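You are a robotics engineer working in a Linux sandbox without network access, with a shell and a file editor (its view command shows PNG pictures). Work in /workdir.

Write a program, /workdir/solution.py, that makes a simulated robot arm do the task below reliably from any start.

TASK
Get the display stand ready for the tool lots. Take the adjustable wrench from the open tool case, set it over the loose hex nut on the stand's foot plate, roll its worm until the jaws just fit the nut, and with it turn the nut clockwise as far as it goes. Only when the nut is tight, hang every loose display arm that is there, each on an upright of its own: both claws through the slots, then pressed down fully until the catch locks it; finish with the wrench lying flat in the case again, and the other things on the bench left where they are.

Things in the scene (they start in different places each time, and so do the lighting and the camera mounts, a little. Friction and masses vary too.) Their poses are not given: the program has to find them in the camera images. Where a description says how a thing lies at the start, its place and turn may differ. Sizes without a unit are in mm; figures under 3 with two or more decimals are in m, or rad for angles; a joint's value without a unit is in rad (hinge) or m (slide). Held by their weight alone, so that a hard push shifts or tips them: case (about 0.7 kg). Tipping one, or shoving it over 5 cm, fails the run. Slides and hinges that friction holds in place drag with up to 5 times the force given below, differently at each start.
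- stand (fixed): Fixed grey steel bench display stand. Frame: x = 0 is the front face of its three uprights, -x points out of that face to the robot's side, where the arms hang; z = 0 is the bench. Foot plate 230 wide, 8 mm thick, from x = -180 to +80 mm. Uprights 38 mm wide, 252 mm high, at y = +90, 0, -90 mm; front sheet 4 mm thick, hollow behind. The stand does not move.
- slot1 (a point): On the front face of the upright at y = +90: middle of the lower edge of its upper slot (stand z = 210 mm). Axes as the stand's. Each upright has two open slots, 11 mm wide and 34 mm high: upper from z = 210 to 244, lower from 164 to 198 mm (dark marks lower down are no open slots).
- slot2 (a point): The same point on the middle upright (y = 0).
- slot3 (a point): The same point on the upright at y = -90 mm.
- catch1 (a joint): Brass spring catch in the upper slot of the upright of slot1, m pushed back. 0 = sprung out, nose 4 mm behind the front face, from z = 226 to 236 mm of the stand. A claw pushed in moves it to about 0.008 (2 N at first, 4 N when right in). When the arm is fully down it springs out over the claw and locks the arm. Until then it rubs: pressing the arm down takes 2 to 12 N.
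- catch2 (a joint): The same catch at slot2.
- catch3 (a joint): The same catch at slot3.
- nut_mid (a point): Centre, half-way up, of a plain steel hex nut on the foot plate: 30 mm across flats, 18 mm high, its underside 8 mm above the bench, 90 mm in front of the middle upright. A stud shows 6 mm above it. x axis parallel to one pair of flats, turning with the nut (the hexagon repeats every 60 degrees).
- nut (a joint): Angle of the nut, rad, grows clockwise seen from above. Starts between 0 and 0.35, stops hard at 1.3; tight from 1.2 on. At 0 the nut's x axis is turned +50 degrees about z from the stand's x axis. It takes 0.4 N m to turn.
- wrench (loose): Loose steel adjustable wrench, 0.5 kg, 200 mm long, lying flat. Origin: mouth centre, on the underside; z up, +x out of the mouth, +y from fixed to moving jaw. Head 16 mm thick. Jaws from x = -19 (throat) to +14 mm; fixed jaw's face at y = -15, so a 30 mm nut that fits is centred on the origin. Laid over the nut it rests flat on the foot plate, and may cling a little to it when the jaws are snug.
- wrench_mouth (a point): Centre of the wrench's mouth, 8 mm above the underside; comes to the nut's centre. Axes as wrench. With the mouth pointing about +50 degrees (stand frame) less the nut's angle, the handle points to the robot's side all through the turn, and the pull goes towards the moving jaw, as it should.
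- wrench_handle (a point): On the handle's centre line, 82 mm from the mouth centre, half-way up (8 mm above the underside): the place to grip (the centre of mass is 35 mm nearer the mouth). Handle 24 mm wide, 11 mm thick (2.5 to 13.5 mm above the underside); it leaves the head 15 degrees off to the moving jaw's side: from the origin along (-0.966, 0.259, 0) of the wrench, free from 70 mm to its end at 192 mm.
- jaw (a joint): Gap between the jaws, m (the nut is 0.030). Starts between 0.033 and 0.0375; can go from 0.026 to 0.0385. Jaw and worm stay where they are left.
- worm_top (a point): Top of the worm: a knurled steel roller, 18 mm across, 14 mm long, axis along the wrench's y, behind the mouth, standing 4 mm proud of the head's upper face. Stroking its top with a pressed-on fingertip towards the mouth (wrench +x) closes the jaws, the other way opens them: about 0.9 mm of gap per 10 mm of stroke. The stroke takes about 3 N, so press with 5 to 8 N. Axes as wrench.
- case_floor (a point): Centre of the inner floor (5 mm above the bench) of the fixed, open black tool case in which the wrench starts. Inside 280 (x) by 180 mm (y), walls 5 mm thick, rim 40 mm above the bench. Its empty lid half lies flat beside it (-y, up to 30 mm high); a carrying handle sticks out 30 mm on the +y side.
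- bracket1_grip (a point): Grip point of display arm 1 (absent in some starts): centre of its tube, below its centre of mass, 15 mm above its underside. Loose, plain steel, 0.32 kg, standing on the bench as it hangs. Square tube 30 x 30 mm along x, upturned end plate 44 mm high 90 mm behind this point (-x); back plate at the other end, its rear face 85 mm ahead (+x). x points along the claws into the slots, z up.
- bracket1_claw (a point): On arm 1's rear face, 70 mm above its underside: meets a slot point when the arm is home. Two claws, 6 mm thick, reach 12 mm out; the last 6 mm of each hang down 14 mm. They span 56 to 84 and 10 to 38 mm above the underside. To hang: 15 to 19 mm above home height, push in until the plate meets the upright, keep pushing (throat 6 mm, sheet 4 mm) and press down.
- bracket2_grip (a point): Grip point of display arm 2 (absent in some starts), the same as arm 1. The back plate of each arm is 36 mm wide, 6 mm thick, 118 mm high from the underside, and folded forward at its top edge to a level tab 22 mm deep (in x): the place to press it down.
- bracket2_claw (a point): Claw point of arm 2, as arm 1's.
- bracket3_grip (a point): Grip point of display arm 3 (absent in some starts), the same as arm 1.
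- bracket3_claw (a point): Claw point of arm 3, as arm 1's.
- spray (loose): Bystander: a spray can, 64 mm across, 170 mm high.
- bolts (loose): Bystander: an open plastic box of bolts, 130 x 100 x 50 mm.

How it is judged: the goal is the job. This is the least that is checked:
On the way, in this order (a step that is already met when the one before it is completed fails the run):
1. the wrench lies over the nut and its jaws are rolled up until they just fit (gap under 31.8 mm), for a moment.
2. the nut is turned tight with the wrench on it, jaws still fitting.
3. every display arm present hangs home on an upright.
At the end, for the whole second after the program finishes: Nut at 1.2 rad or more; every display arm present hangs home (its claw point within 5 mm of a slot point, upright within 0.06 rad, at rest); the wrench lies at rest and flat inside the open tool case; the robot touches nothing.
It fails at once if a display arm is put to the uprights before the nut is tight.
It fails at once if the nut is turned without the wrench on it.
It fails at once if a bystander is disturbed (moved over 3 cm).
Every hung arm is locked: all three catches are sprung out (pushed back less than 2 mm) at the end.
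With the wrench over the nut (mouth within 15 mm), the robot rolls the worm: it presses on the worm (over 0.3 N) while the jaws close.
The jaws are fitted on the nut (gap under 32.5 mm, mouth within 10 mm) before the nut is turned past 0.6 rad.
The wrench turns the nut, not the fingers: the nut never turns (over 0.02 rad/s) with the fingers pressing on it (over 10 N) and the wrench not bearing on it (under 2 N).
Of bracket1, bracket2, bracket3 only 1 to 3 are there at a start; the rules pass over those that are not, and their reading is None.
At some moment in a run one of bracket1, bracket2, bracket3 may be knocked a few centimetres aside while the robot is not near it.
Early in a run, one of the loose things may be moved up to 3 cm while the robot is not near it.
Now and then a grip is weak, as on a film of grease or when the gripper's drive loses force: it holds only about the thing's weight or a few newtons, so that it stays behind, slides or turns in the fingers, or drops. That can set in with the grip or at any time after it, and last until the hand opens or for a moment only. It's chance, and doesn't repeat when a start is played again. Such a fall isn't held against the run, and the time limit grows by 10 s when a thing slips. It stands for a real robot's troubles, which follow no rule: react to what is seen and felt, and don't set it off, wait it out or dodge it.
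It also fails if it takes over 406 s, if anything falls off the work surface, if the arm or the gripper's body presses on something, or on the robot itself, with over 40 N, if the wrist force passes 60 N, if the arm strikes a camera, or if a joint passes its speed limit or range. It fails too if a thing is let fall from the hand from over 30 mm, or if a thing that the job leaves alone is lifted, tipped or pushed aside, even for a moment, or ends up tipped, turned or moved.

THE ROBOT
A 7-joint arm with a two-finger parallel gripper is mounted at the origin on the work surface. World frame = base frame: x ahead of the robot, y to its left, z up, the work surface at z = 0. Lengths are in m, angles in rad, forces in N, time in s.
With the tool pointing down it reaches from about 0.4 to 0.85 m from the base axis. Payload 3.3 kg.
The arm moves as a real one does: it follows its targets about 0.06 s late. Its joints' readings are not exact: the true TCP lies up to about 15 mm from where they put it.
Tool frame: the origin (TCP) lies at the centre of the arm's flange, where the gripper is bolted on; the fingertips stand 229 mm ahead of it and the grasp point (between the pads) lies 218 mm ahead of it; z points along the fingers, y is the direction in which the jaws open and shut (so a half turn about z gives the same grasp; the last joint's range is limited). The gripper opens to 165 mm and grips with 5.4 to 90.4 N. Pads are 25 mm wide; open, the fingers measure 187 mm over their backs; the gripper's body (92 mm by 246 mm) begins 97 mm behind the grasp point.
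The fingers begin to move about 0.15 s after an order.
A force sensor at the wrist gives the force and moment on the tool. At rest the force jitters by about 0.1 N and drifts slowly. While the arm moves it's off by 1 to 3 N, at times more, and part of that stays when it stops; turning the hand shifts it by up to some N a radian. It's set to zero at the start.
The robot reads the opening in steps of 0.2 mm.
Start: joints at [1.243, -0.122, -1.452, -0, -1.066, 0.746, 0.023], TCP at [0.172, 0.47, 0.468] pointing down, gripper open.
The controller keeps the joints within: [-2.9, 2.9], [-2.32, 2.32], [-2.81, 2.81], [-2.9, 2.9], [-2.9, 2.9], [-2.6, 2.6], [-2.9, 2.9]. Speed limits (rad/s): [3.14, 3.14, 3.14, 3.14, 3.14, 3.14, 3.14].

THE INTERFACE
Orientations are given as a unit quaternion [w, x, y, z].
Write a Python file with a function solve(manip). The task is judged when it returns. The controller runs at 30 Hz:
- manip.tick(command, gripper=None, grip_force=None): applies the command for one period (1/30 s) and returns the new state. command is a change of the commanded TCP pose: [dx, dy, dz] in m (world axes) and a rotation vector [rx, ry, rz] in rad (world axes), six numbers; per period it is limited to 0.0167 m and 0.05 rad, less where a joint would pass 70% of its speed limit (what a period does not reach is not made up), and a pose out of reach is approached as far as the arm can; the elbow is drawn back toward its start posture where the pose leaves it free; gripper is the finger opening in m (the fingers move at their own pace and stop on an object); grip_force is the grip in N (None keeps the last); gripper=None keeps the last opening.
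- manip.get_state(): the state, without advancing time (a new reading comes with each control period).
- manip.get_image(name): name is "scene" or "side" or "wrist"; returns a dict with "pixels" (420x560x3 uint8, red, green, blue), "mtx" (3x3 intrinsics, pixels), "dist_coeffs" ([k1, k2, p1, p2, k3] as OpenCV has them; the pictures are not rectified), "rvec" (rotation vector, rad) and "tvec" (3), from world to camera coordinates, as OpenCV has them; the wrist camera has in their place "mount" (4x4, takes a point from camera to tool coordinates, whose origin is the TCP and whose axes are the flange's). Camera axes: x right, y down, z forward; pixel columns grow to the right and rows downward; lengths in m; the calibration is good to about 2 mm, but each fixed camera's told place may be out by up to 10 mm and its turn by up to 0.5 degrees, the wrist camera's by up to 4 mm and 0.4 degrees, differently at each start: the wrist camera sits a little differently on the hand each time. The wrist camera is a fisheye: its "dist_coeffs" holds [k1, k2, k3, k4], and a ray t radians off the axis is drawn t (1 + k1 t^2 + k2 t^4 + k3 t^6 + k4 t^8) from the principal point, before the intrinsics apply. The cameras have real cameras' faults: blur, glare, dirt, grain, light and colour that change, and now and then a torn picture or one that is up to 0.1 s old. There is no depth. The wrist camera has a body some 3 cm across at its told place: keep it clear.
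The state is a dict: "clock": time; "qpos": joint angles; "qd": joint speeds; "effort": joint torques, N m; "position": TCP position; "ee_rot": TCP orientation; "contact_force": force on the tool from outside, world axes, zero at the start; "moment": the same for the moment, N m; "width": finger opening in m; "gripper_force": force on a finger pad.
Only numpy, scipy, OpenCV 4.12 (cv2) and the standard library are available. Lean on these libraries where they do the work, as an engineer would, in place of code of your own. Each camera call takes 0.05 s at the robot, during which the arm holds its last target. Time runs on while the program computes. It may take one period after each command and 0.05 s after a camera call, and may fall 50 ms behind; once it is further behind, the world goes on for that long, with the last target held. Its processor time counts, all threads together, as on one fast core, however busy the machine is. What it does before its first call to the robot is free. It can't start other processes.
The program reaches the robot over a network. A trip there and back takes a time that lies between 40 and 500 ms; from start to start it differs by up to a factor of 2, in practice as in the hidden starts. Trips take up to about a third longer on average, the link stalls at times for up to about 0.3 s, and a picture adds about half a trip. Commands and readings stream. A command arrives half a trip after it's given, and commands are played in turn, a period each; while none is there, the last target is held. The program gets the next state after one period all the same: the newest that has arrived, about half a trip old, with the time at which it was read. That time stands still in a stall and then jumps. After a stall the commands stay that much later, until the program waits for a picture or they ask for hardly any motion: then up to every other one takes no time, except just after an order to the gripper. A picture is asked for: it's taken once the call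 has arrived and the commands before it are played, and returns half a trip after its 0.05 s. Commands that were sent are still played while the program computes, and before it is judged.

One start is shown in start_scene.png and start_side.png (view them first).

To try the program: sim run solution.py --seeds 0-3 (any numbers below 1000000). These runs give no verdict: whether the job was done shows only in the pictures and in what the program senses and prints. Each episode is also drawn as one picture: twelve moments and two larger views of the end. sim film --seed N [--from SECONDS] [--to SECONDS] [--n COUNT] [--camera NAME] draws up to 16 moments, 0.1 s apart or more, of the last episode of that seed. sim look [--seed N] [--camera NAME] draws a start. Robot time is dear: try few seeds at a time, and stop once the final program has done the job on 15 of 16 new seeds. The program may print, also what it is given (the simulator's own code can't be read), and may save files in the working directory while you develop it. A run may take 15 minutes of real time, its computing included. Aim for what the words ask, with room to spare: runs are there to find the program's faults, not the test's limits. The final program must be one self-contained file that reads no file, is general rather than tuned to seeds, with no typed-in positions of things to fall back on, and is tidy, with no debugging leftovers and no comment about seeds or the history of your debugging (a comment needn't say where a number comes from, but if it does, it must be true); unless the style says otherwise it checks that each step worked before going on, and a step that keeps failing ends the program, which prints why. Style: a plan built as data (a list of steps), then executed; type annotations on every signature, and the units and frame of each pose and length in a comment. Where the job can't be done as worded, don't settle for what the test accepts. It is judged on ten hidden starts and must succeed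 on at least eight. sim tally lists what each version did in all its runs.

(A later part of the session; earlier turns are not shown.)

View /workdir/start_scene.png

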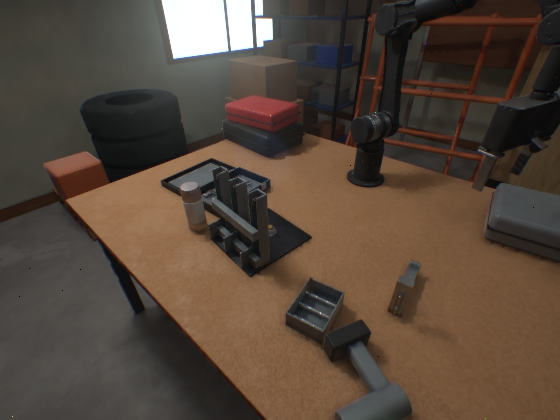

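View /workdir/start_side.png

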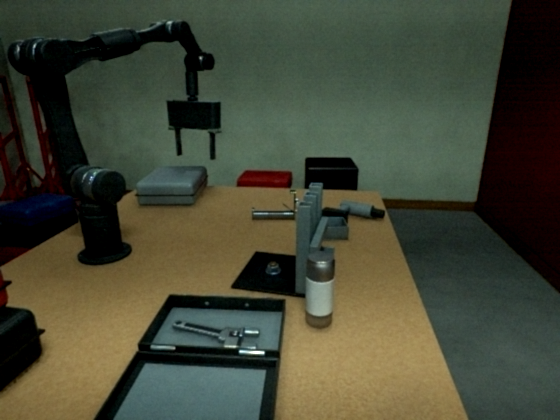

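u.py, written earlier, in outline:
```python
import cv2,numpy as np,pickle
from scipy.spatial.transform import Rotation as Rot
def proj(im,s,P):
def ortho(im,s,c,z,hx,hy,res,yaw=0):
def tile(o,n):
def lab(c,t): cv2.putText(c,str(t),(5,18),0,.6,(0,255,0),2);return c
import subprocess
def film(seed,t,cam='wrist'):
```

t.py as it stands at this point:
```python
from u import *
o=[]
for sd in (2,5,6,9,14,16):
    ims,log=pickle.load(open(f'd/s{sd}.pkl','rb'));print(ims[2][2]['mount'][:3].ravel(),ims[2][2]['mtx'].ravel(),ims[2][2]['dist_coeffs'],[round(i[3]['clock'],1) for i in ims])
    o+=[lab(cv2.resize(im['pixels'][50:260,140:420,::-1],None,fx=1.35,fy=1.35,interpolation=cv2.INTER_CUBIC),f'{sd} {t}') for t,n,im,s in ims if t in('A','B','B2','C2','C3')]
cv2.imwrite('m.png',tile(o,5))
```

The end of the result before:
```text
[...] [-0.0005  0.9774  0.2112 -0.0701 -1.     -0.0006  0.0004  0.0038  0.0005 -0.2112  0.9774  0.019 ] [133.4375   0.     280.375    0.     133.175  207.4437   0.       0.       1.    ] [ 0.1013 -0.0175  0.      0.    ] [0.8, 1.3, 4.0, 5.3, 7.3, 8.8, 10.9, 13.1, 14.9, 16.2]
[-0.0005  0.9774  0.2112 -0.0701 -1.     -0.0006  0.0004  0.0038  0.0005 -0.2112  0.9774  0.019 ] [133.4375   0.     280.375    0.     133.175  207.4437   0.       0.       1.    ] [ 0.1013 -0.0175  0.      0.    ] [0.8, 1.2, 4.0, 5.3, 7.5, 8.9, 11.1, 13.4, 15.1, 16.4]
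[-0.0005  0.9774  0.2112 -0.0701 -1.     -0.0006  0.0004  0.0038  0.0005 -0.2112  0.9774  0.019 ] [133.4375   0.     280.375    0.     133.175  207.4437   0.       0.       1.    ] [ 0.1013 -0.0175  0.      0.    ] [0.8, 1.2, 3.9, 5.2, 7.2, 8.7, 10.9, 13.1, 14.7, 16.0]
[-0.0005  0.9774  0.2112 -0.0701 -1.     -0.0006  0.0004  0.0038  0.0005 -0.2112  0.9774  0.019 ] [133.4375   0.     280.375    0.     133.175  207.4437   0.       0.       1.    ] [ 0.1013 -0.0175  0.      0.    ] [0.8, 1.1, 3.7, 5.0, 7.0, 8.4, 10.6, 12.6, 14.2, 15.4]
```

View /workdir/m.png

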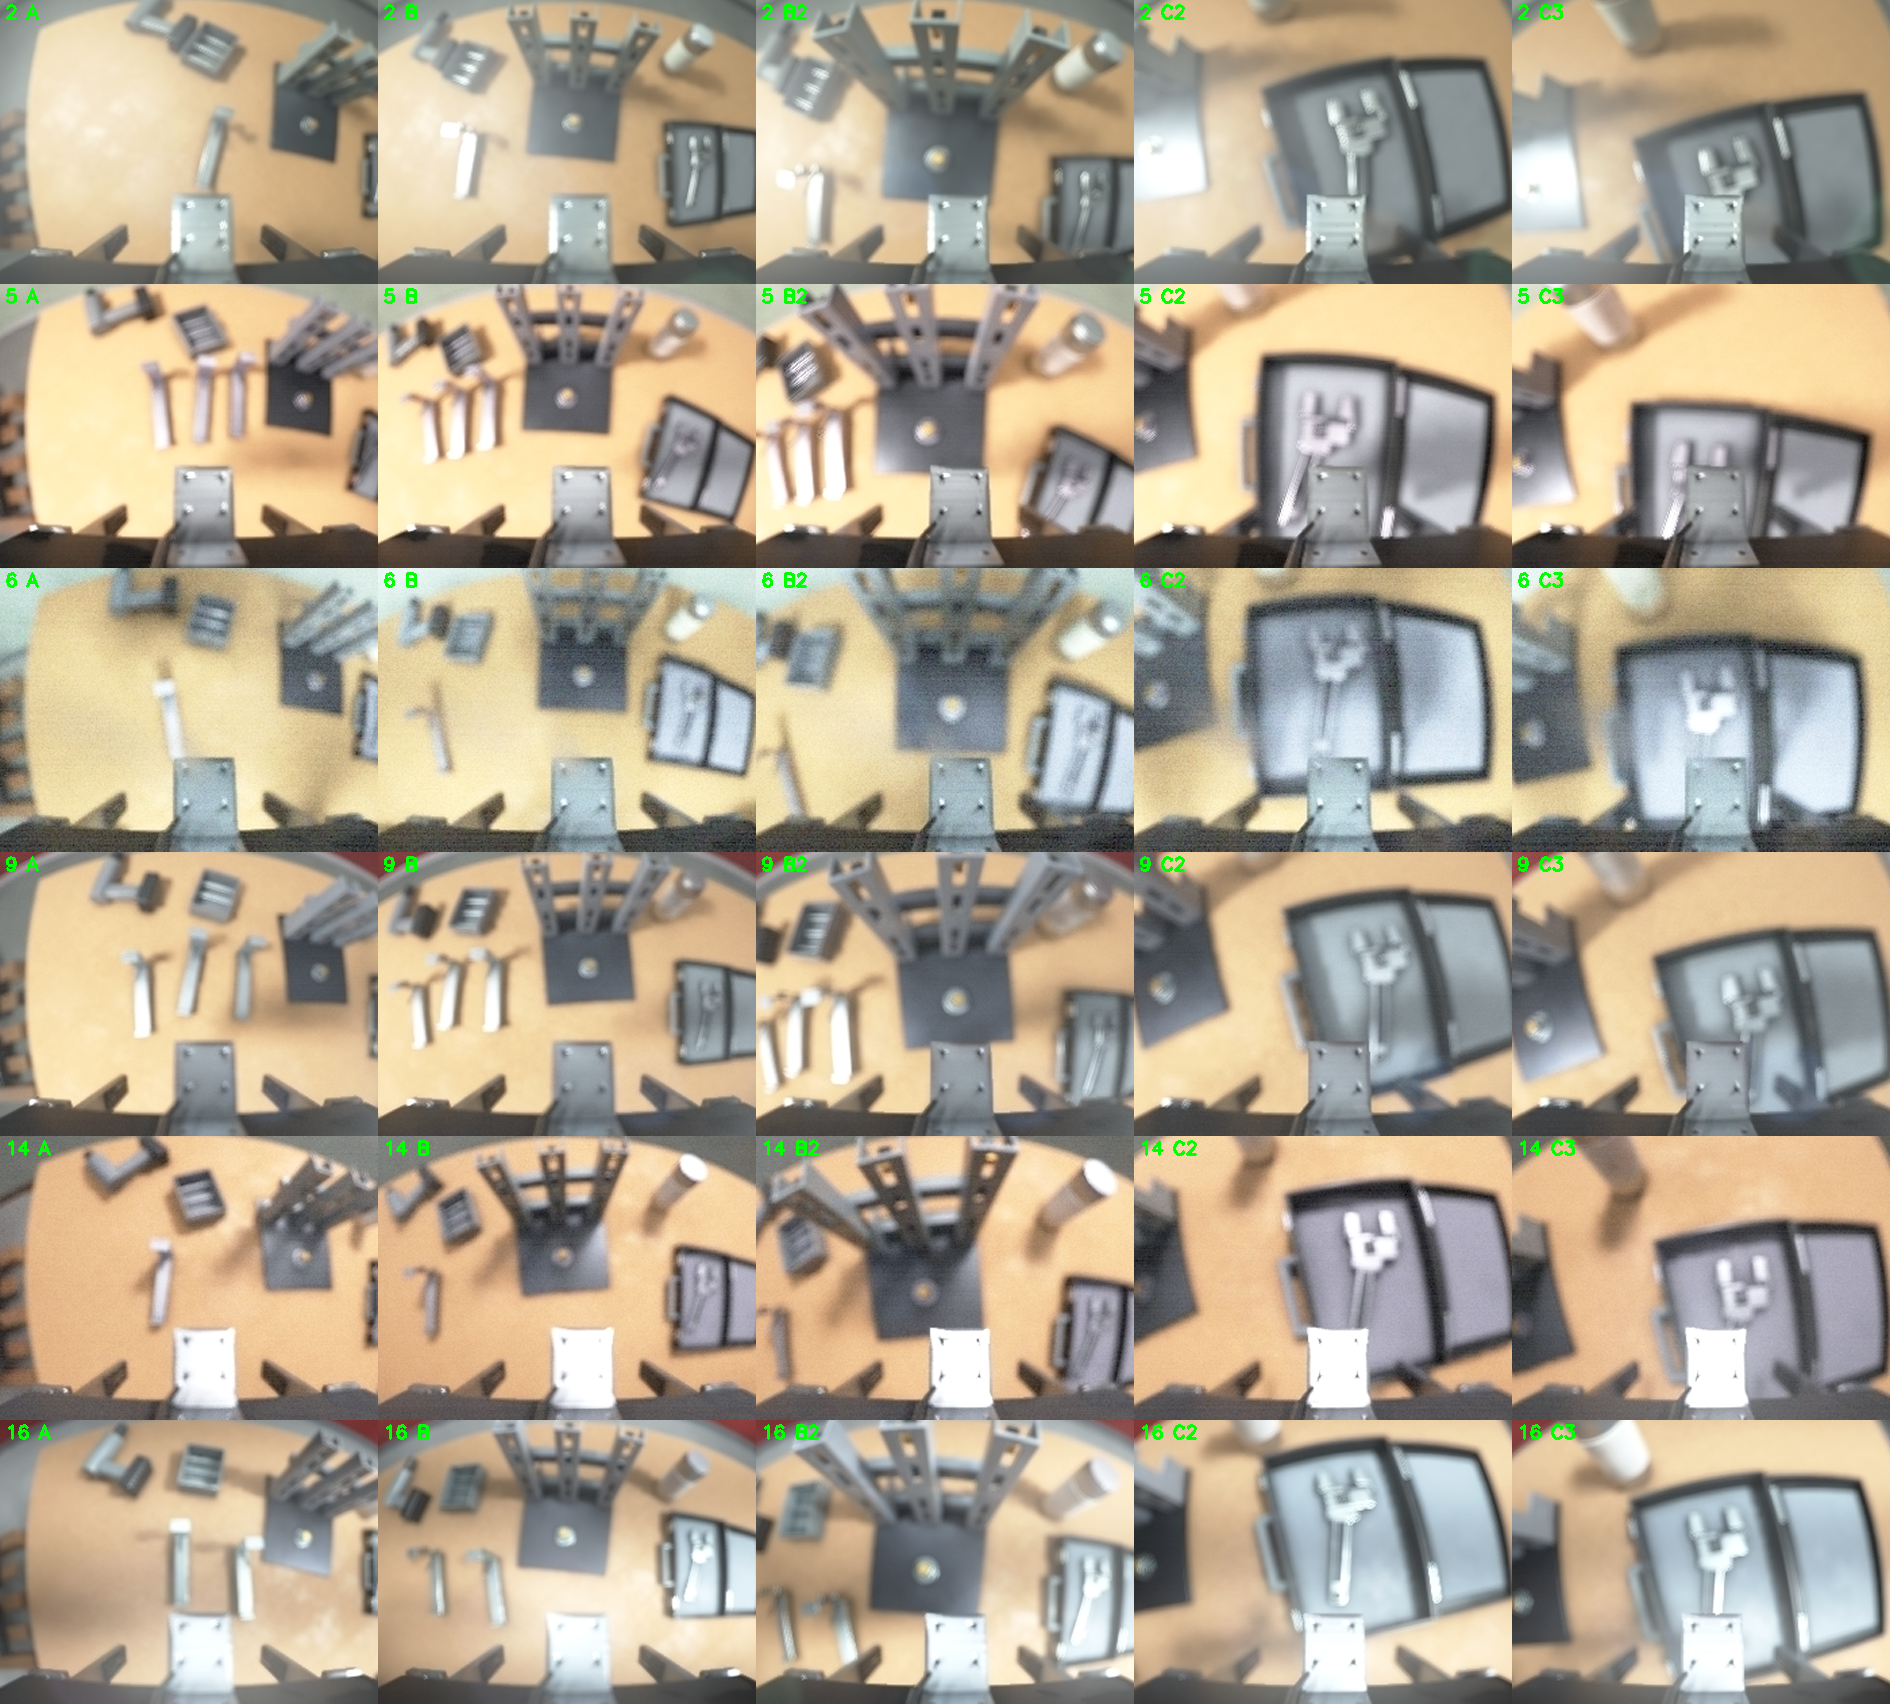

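```bash
cd /workdir; cat > t.py <<'E'
from u import *
o=[]
for sd in (2,5,6,9,14,16):
    ims,log=pickle.load(open(f'd/s{sd}.pkl','rb'))
    W=[(im,s) for t,n,im,s in ims if t in('A','A2','B','B2','B3')]
    m=np.mean([w[0]['pixels'] for w in W],0).astype('u1');im,s=W[0]
    c=cv2.resize(m[180:285,160:400,::-1],None,fx=4,fy=4,interpolation=cv2.INTER_CUBIC)
    s=dict(ee_rot=[1,0,0,0],position=np.zeros(3))
    for P in [(-.0125,y*.0825,z) for y in(-1,1) for z in(.229,.207,.15)]+[(.0125,y*.0825,z) for y in(-1,1) for z in(.229,.207)]+[(-.0125,y*.0935,z) for y in(-1,1) for z in(.229,.15)]:
        uv=proj(im,s,np.array(P));cv2.circle(c,tuple(((uv-[160,180]+.5)*4).astype(int)),2,(0,0,255),-1)
    o.append(lab(c,sd))
cv2.imwrite('m.png',tile(o,2))
ims,log=pickle.load(open('d/s16.pkl','rb'))
o=[]
for sd,tag,c,yaw in [(16,'C2',(.59,-.335),0),(14,'C3',(.57,-.35),0)]:
  ims,log=pickle.load(open(f'd/s{sd}.pkl','rb'))
  for t,n,im,s in ims:
    if t==tag:
        f=film(sd,s['clock']-.25)
        o+=[filmortho(f,im['mount'],s,(.53,-.35),.021,.15,.1,.0003,f=115),ortho(im,s,(.53,-.35),.021,.15,.1,.0003)]
cv2.imwrite('m2.png',tile(o,2))
E
python3 t.py
```

View /workdir/m.png

View /workdir/m2.png

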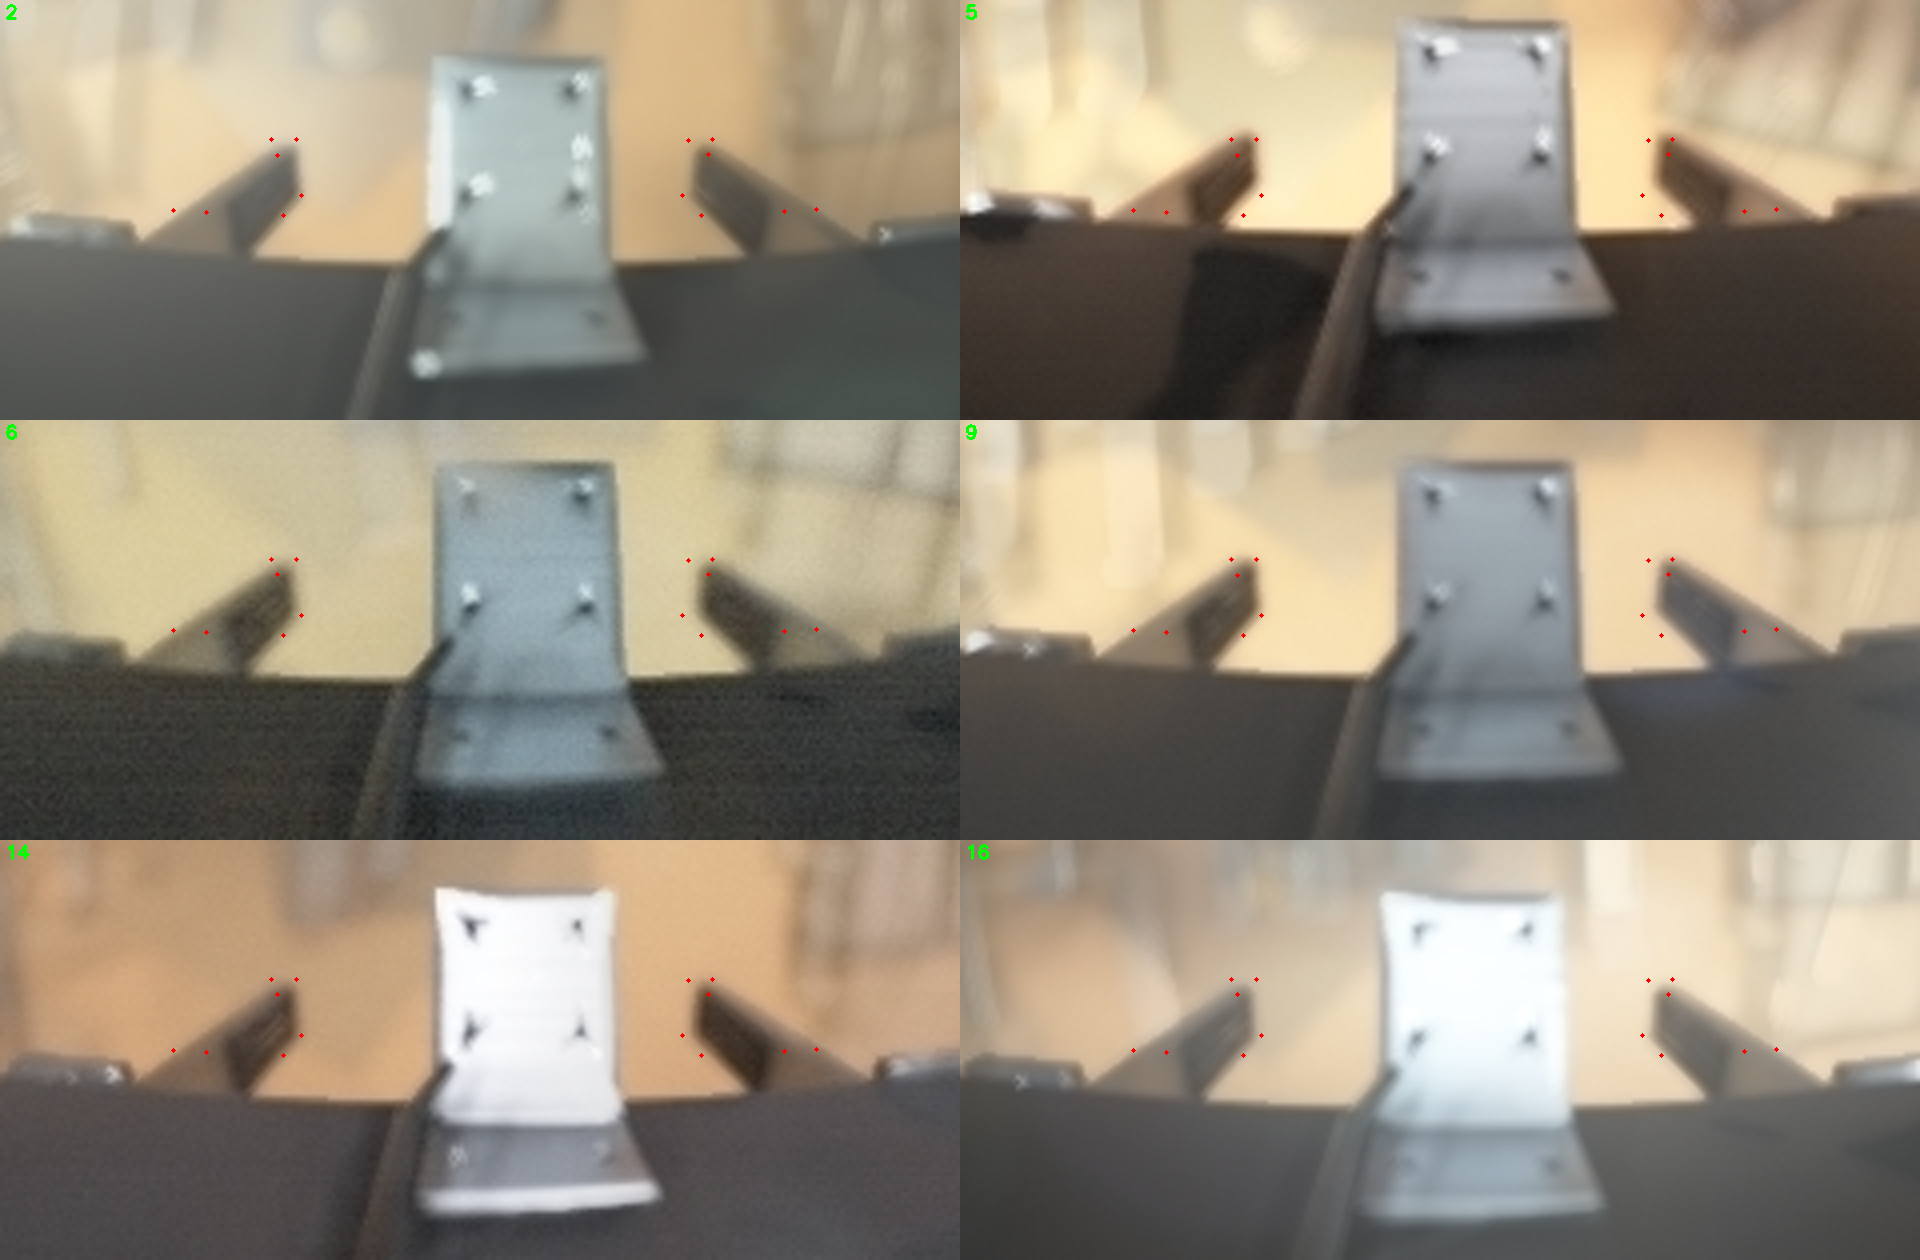

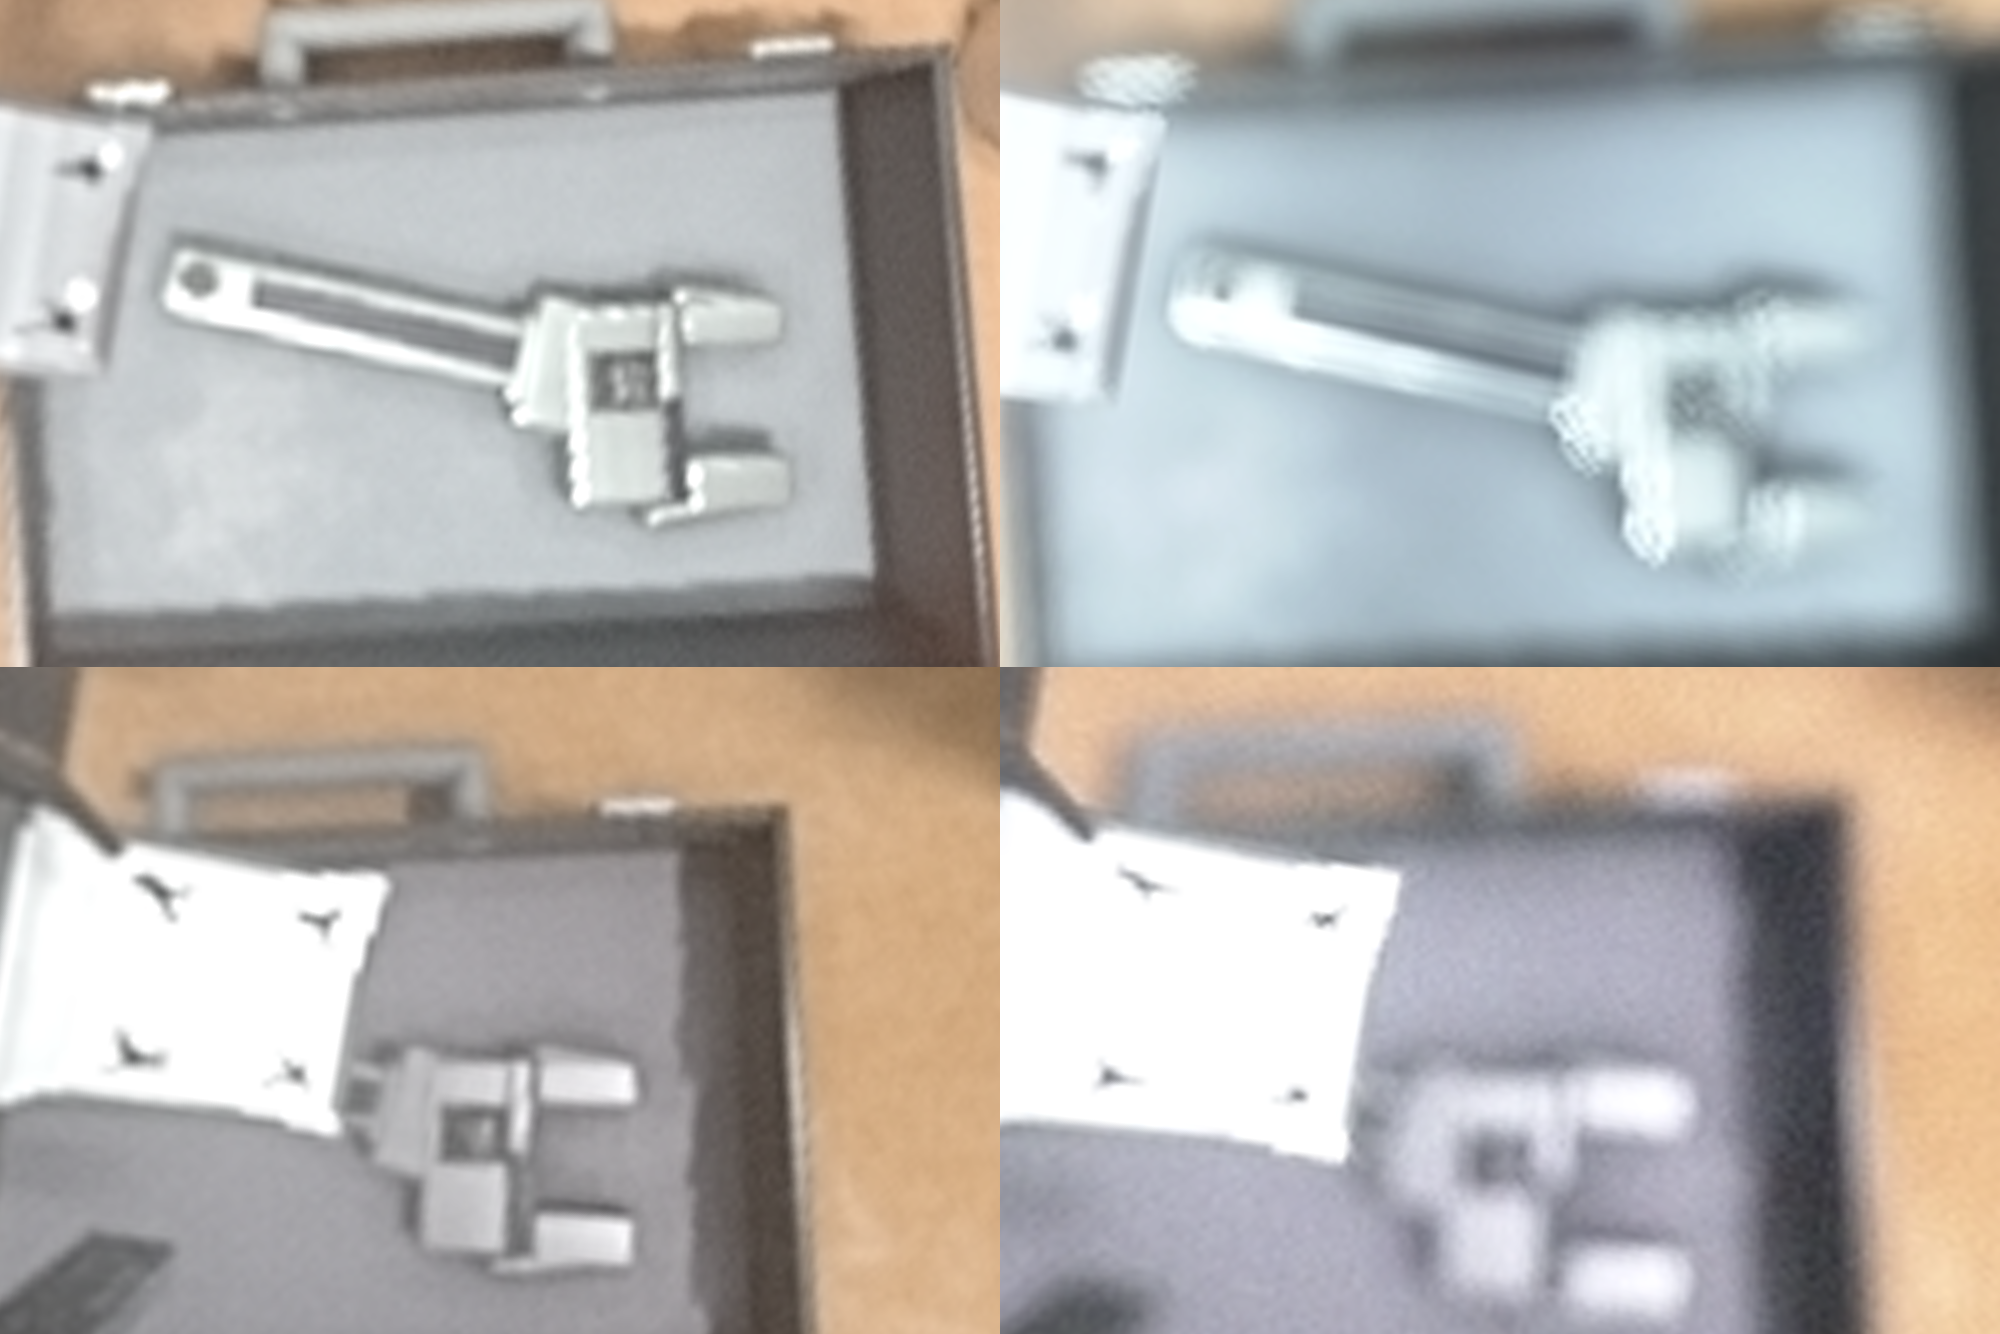

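```bash
cd /workdir; mkdir -p src; cat > src/a_geom.py <<'E'
from __future__ import annotations

from dataclasses import dataclass, field, replace
from functools import cached_property
from typing import Any, Callable, Iterable, Sequence

import cv2
import numpy as np
from scipy import fft, ndimage
from scipy.spatial.transform import Rotation

Array = np.ndarray
MM = 1e-3
DEG = np.pi / 180


class StepFailed(Exception):
    """A step's check did not pass; the message says why."""


# ---------------------------------------------------------------- poses

def pose(xyz: Sequence[float] = (0, 0, 0), yaw: float = 0.0) -> Array:
    """4x4 pose at xyz (m), turned by yaw (rad) about z, both in the parent frame."""
    out = np.eye(4)
    out[:2, :2] = [[np.cos(yaw), -np.sin(yaw)], [np.sin(yaw), np.cos(yaw)]]
    out[:3, 3] = xyz
    return out


def twist(step: Array) -> Array:
    """4x4 pose from a shift (m) and a rotation vector (rad), six numbers."""
    out = pose(step[:3])
    out[:3, :3] = cv2.Rodrigues(np.asarray(step[3:], float))[0]
    return out


def inverse(frame: Array) -> Array:
    return np.linalg.inv(frame)


def apply(frame: Array, points: Array | Sequence[float]) -> Array:
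    """Points (m) given in `frame`, expressed in its parent frame."""
    return np.asarray(points) @ frame[:3, :3].T + frame[:3, 3]


def yaw_of(frame: Array) -> float:
    """Direction (rad) of the frame's x axis about the parent's z axis."""
    return float(np.arctan2(frame[1, 0], frame[0, 0]))


def wrap(angle: float) -> float:
    """The angle (rad) brought into -pi..pi."""
    return float((angle + np.pi) % (2 * np.pi) - np.pi)


def level(frame: Array) -> Array:
    """The same pose with its tilt removed."""
    return pose(frame[:3, 3], yaw_of(frame))


def apart(a: Array, b: Array) -> float:
    """Horizontal distance (m) between two poses."""
    return float(np.linalg.norm(a[:2, 3] - b[:2, 3]))


E
cat > src/b_models.py <<'E'
# ---------------------------------------------------------------- outline models

@dataclass(frozen=True)
class Model:
    """Edges of a thing, sampled, in its own frame."""
    points: Array  # (n, 3) m
    tangents: Array  # (n, 3) unit vectors
    edge: Array  # (n,) which edge each sample is on
    solids: Array  # (k, 2, 3) m, low and high corners of the boxes that hide edges


def outline(lines: Iterable[Sequence[Sequence[float]]], step: float,
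            solids: Sequence[Any] = ()) -> Model:
    """Model from polylines and boxes, sampled every `step`; all in mm in the thing's frame."""
    points, tangents, edge = [], [], []
    for line in lines:
        corners = np.array(line, float)
        for a, b in zip(corners, corners[1:]):
            length = np.linalg.norm(b - a)
            count = max(2, round(length / step))
            points.append(a + np.outer((np.arange(count) + 0.5) / count, b - a))
            tangents.append(np.tile((b - a) / length, (count, 1)))
            edge.append(np.full(count, len(edge)))
    return Model(np.vstack(points) * MM, np.vstack(tangents), np.concatenate(edge),
                 np.array(solids, float).reshape(-1, 2, 3) * MM)


def flat(corners: Sequence[Sequence[float]], z: float) -> list[tuple[float, float, float]]:
    """Polyline through the (x, y) corners at height z (mm)."""
    return [(x, y, z) for x, y in corners]


def rectangle(x0: float, x1: float, y0: float, y1: float, z: float) -> list[tuple[float, float, float]]:
    """Closed level rectangle (mm)."""
    return flat([(x0, y0), (x1, y0), (x1, y1), (x0, y1), (x0, y0)], z)


def stand_model() -> Model:
    lines = [flat([(0, 115), (-180, 115), (-180, -115), (0, -115)], 8)]
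    solids = []
    for y in (90, 0, -90):
        lines.append([(0, y - 19, 8), (0, y - 19, 252), (0, y + 19, 252), (0, y + 19, 8)])
        lines += [[(0, y + side, 252), (40, y + side, 252)] for side in (-17.5, 17.5)]
        lines += [[(0, y + side, z), (0, y + side, z + 34)] for side in (-5.5, 5.5) for z in (164, 210)]
        solids.append([(0, y - 19, 8), (40, y + 19, 252)])
    return outline(lines, 5, solids)


def case_model() -> Model:
    walls = [[(-145, -95, 5), (-140, 95, 40)], [(140, -95, 5), (145, 95, 40)],
             [(-145, -95, 5), (145, -90, 40)], [(-145, 90, 5), (145, 95, 40)]]
    return outline([flat([(-145, -95), (-145, 95), (145, 95), (145, -95)], 40),
                    rectangle(-140, 140, -90, 90, 5),
                    flat([(-145, -100), (-145, -290), (145, -290), (145, -100)], 30)], 8, walls)


HANDLE_TURN = -15 * DEG  # rad, wrench frame: direction from the handle's end to the mouth


def wrench_model() -> Model:
    along = pose(yaw=HANDLE_TURN)
    handle = apply(along, flat([(-70, 12), (-192, 12), (-192, -12), (-70, -12)], 13.5))
    head = [[(-19, -15), (14, -15), (14, -31), (-19, -34)],  # fixed jaw
            [(-19, 20), (14, 20), (14, 34), (-19, 38)],  # moving jaw, half way through its range
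            [(-29, -28), (-55, -28), (-55, -3), (-72, 0)],
            [(-62, 36), (-22, 35)],
            [(-29, -26), (-29, 0)],
            [(-20, 3), (-20, 18)],
            [(-50, 2), (-30, 2), (-30, 19.5), (-50, 19.5), (-50, 2)]]  # the worm's window
    return outline([handle] + [flat(line, 16) for line in head], 3.5)


def arm_model() -> Model:
    """A display arm; origin on its underside, below the grip point."""
    return outline([[(-88, 15, 30), (79, 15, 30)], [(-88, -15, 30), (79, -15, 30)],
                    [(-91, -15, 44), (-91, 15, 44)], rectangle(63, 85, -18, 18, 118)], 4,
                   [[(-90, -15, 0), (79, 15, 30)], [(79, -18, 0), (85, 18, 118)], [(63, -18, 114), (85, 18, 118)]])


STAND, CASE, WRENCH, ARM = stand_model(), case_model(), wrench_model(), arm_model()


E
cat > src/c_vision.py <<'E'
# ---------------------------------------------------------------- vision

@dataclass(frozen=True)
class View:
    """One picture and where it was taken from."""
    pixels: Array  # (rows, columns, 3) float, 0..1
    matrix: Array  # intrinsics, pixels
    distortion: Array
    fisheye: bool
    camera: Array  # pose of the camera, m, world frame
    clear: Array  # (rows, columns) 1 where the hand does not hide the scene

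    @cached_property
    def light(self) -> Array:
        """The picture in linear light, where a blurred edge is steepest at its true place."""
        return cv2.GaussianBlur(self.pixels ** 2.2, (0, 0), 0.7)

    def project(self, points: Array) -> Array:
        """Pixels (column, row) of points (m, world frame)."""
        local = (points - self.camera[:3, 3]) @ self.camera[:3, :3]
        radius = np.hypot(local[..., 0], local[..., 1]) + 1e-9
        off_axis = np.arctan2(radius, local[..., 2])
        r = off_axis if self.fisheye else np.tan(np.minimum(off_axis, 1.2))
        scale = r * (1 + r * r * (self.distortion[0] + r * r * self.distortion[1])) / radius
        return local[..., :2] * scale[..., None] * np.diag(self.matrix)[:2] + self.matrix[:2, 2]


def sample(image: Array, where: Array) -> Array:
    """Values of an image at an (n, m, 2) array of pixel places; zero outside."""
    return cv2.remap(image, where.astype(np.float32), None, cv2.INTER_LINEAR)


def unhidden(model: Model, eye: Array, solids: Array) -> Array:
    """Which samples no box hides from the eye (m, model frame)."""
    ray = (eye - model.points)[:, None] + 1e-12
    low = (solids[:, 0] + 0.4 * MM - model.points[:, None]) / ray
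    high = (solids[:, 1] - 0.4 * MM - model.points[:, None]) / ray
    enter, leave = np.minimum(low, high).max(2), np.maximum(low, high).min(2)
    return ~((enter < leave) & (leave > 0)).any(1)


@dataclass(frozen=True)
class EdgeMatch:
    """Picture edges found across a model's samples."""
    points: Array  # (n, 3) m, model frame
    found: Array  # (n, 2) pixels
    normals: Array  # (n, 2) unit vectors in the picture
    weight: Array  # (n,) 0..1, by contrast
    edge: Array


def match_edges(view: View, model: Model, frame: Array, reach: float) -> EdgeMatch:
    """Search `reach` pixels either side of each visible sample of the model at `frame` (world)."""
    at = view.project(apply(frame, model.points))
    along = view.project(apply(frame, model.points + MM * model.tangents)) - at
    size = np.linalg.norm(along, axis=1) + 1e-9
    normals = along[:, ::-1] * (1, -1) / size[:, None]
    offsets = np.arange(-reach - 1, reach + 1.1, 0.5)
    lines = at[:, None] + offsets[:, None] * normals[:, None]
    seen = unhidden(model, apply(inverse(frame), view.camera[:3, 3]), model.solids)
    seen &= (sample(view.clear, lines).min(1) > 0.5) & (size > 0.05)
    edge = model.edge[seen]
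    profiles = sample(view.light, lines)[seen]
    index = np.arange(len(edge))
    pool = (np.abs(index[:, None] - index) <= 2) & (edge[:, None] == edge)
    profiles = np.tensordot(pool / np.maximum(pool.sum(1, keepdims=True), 1), profiles, 1)
    slope = np.linalg.norm(profiles[:, 2:] - profiles[:, :-2], axis=2)
    contrast = (slope / (np.linalg.norm(profiles[:, 1:-1], axis=2) + 0.03))[:, 1:-1]
    left, mid, right = slope[:, :-2], slope[:, 1:-1], slope[:, 2:]
    merit = np.sqrt(contrast) * ((mid >= left) & (mid > right)) * np.exp(-(offsets[2:-2] / reach) ** 2)
    best = index, merit.argmax(1)
    shift = 0.25 * (left - right)[best] / np.minimum((left - 2 * mid + right)[best], -1e-9)
    weight = (merit[best] > 0) * contrast[best] ** 2 / (contrast[best] ** 2 + 0.05 ** 2)
    distance = offsets[2:-2][best[1]] + np.clip(shift, -0.5, 0.5)
    return EdgeMatch(model.points[seen], at[seen] + distance[:, None] * normals[seen], normals[seen], weight, edge)


def misfit(view: View, match: EdgeMatch, frame: Array) -> Array:
    """Distances (pixels) from the model's samples at `frame` to the edges found for them."""
    return ((view.project(apply(frame, match.points)) - match.found) * match.normals).sum(1)


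@dataclass(frozen=True)
class Sighting:
    frame: Array  # pose of the thing, m, world frame
    support: float  # 0..1, share of its visible outline that lies on picture edges


def fit(views: Sequence[View], model: Model, start: Array, spread: Sequence[float],
        reaches: Sequence[float] = (5, 4, 3, 2.5, 2.5)) -> Sighting:
    """Pull a model onto the picture edges.

    `start` is the guessed pose (world); `spread` says how far off it may be along and about its own
    axes (3 x m, 3 x rad). `reaches` (pixels) is the search distance of each round.
    """
    scale = np.array(spread, float)
    x = np.zeros(6)
    for reach in reaches:
        matches = [match_edges(view, model, start @ twist(x * scale), reach) for view in views]
        weight = np.concatenate([m.weight for m in matches])

        def errors(y: Array) -> Array:
            return np.concatenate([misfit(v, m, start @ twist(y * scale)) for v, m in zip(views, matches)])

        error = errors(x)
        jacobian = np.stack([(errors(x + 0.01 * unit) - error) / 0.01 for unit in np.eye(6)], 1)
        step = np.zeros(6)
        for _ in range(5):
            robust = weight / (1 + ((error + jacobian @ step) / (0.3 * reach)) ** 2)
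            weighted = jacobian.T * robust * 0.3  # neighbouring samples are not independent
            step = -np.linalg.solve(weighted @ jacobian + np.eye(6), weighted @ error + x)
        x += step
    support = (weight * np.exp(-(errors(x) / 1.3) ** 2)).sum() / max(len(weight), 0.3 * len(views) * len(model.edge))
    return Sighting(start @ twist(x * scale), float(support))


def grid_points(low: Array, shape: tuple[int, int], cell: float, z: float) -> Array:
    """Level grid of points (m, world frame) from the corner `low`, indexed [x, y]."""
    cells = np.indices(shape).transpose(1, 2, 0) * cell + low
    return np.dstack([cells, np.full(shape, z)])


def edge_directions(view: View, grid: Array) -> Array:
    """Edges seen on a level grid, as complex numbers: doubled direction, locally normalised strength."""
    where = view.project(grid)
    valid = cv2.erode((sample(view.clear, where) > 0.5).astype(np.float32), np.ones((7, 7)))
    if not valid.any():
        return np.zeros(valid.shape, np.complex64)
    image = cv2.GaussianBlur(sample(view.pixels, where), (0, 0), 0.8)
    gradient = cv2.Sobel(image, -1, 0, 1) + 1j * cv2.Sobel(image, -1, 1, 0)
    doubled = -(gradient ** 2).sum(2)
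    strength = np.sqrt(np.abs(doubled)) + 1e-6
    floor = 1.5 * np.median(strength[valid > 0]) + 0.01
    return valid * doubled / strength / (0.5 * strength + 0.5 * cv2.GaussianBlur(strength, (0, 0), 3) + floor)


def search(views: Sequence[View], model: Model, centre: Array, half: Sequence[float], yaws: Array,
           cell: float, count: int) -> list[Sighting]:
    """The `count` level poses at which the model's level edges correlate best with the pictures.

    The origin is tried within `half` (m, world x and y) of `centre` (m, world; its z is kept), at each
    of `yaws` (rad), on a grid of `cell` (m).
    """
    is_level = np.abs(model.tangents[:, 2]) < 0.01
    points, tangents = model.points[is_level], model.tangents[is_level]
    margin = int(np.linalg.norm(points[:, :2], axis=1).max() / cell) + 2
    inner = (2 * np.array(half) / cell).astype(int) + 1
    shape = tuple(fft.next_fast_len(int(n) + 2 * margin) for n in inner)
    low = centre[:2] - half - margin * cell
    heights = np.round(points[:, 2] / (4 * MM)) * 4 * MM
    layers = {z: fft.fft2(sum(edge_directions(v, grid_points(low, shape, cell, centre[2] + z)) for v in views))
              for z in np.unique(heights)}
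    scores = np.empty((len(yaws), *inner), np.float32)
    for k, yaw in enumerate(yaws):
        cells = np.round(apply(pose(yaw=yaw), points)[:, :2] / cell).astype(int)
        direction = ((tangents[:, 0] + 1j * tangents[:, 1]) * np.exp(1j * yaw)) ** 2
        total = np.zeros(shape, np.complex64)
        for z, layer in layers.items():
            template = np.zeros(shape, np.complex64)
            np.add.at(template, tuple(cells[heights == z].T), direction[heights == z])
            total += layer * fft.fft2(template).conj()
        scores[k] = fft.ifft2(total).real[margin:margin + inner[0], margin:margin + inner[1]]
    best, turn = scores.max(0) / (len(points) * len(views)), scores.argmax(0)
    peaks = np.argwhere(best == ndimage.maximum_filter(best, 5))
    peaks = peaks[np.argsort(-best[tuple(peaks.T)])[:count]]
    return [Sighting(pose((*(low + (p + margin) * cell), centre[2]), yaws[turn[tuple(p)]]), float(best[tuple(p)]))
            for p in peaks]


E
cat > v.py <<'E'
from u import *
import time
for f in ('a_geom','b_models','c_vision'): exec(open(f'src/{f}.py').read().replace('from __future__ import annotations',''))
def tool(s):
    T=np.eye(4);T[:3,:3]=Rot.from_quat(s['ee_rot'],scalar_first=True).as_matrix();T[:3,3]=s['position'];return T
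def mk(im,s,mount=None,free=False):
    clear=np.ones((420,560),'f')
    if 'mount' in im:
        cam=tool(s)@(im['mount'] if mount is None else mount)
        if not free:
            cv2.fillPoly(clear,[np.array([(0,260),(150,225),(205,225),(228,208),(240,208),(240,232),(258,232),(258,180),(320,180),(320,232),(330,232),(330,208),(342,208),(365,225),(410,225),(560,260),(560,420),(0,420)])],0)
    else:
        cam=inverse(twist(np.r_[im['tvec'],im['rvec']]))
    return View(im['pixels'].astype('f')/255,im['mtx'],im['dist_coeffs'],'mount' in im,cam,clear)
def draw(v,items,box=(130,20,430,260),k=3):
    c=cv2.resize((v.pixels[box[1]:box[3],box[0]:box[2],::-1]*255).astype('u1'),None,fx=k,fy=k,interpolation=cv2.INTER_CUBIC)
    for model,fr in items:
        vis=unhidden(model,apply(inverse(fr),v.camera[:3,3]),model.solids)
        for uv in v.project(apply(fr,model.points[vis])): cv2.circle(c,tuple(np.clip(((uv-box[:2]+.5)*k-.5)*16,-1e6,1e6).astype(int)),12,(0,0,255),-1,cv2.LINE_AA,4)
    return c
def desc(T): return np.r_[T[:3,3]*1e3,Rot.from_matrix(T[:3,:3]).as_euler('xyz',degrees=True)].round(1)
SEEDS=(2,5,6,9,14,16)
def load(sd): return {(t if n=='wrist' else n):(im,s) for t,n,im,s in pickle.load(open(f'd/s{sd}.pkl','rb'))[0]}
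E
cat > hand.py <<'E'
from v import *
from scipy.optimize import least_squares
# initial guess by back-projection in seed 9's zoomed picture
D=load(9);im,s=D['A'];s0=dict(ee_rot=[1,0,0,0],position=np.zeros(3));v=mk(im,s0,free=True)
M=im['mount'].copy();M[1,3]=0.005;v=mk(im,s0,M,True)
def bp(u,w,z=None,x=None):
    uv=np.array([(u-960)/4+160-.5,(w-420)/4+180-.5])
    f=(lambda p:np.r_[p,z]) if z else (lambda p:np.r_[x,p])
    r=least_squares(lambda p:v.project(f(p)*MM)-uv,[-30,0] if z else [0,100]);return f(r.x).round(1)
for n,a in dict(pl=(1402,464),pr=(1575,466),pl2=(1397,610),pr2=(1583,660)).items(): print(n,bp(*a,z=80),bp(*a,z=100))
for n,a in dict(b1=(1240,672),b2=(1680,674)).items(): print(n,bp(*a,z=121))
for n,a in dict(t1=(1257,562),t2=(1257,608),t3=(1660,562),t4=(1660,602)).items(): print(n,bp(*a,z=229))
for n,a in dict(o1=(1240,563),o2=(1110,650),o3=(1680,563),o4=(1815,647)).items(): print(n,bp(*a,x=-12.5),bp(*a,x=-10))
for n,a in dict(o1=(1218,660),o2=(1705,660)).items(): print(n,bp(*a,x=12.5),bp(*a,x=10))
m=np.mean([D[t][0]['pixels'] for t in ('A','A2','B','B2','C')],0).astype('u1')
cv2.imwrite('m.png',cv2.resize(m[170:420,:,::-1],None,fx=3,fy=3,interpolation=cv2.INTER_CUBIC))
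E
python3 hand.py
```

View /workdir/m.png

```text
pl [-64.8   9.8  80. ] [-63.1  11.3 100. ]
pr [-64.7 -10.2  80. ] [-63.  -15.2 100. ]
pl2 [-47.1  10.7  80. ] [-39.6  12.5 100. ]
pr2 [-40.2 -12.8  80. ] [-30.3 -18.6 100. ]
b1 [-16.5  49.7 121. ]
b2 [-15.6 -47.6 121. ]
t1 [-11.6  83.5 229. ]
t2 [  9.   85.4 229. ]
t3 [-11.6 -86.8 229. ]
t4 [  6.5 -88.8 229. ]
o1 [-12.5  89.1 224. ] [-10.   92.7 232.9]
o2 [-12.5  93.7 136.1] [-10.   97.5 141.2]
o3 [-12.5 -93.7 223.8] [-10.  -98.  232.7]
o4 [-12.5 -96.5 136.4] [ -10.  -100.9  141.4]
o1 [ 12.5  85.3 184.4] [ 10.   82.8 179.4]
o2 [ 12.5 -88.8 183.1] [ 10.  -85.9 178.1]
```

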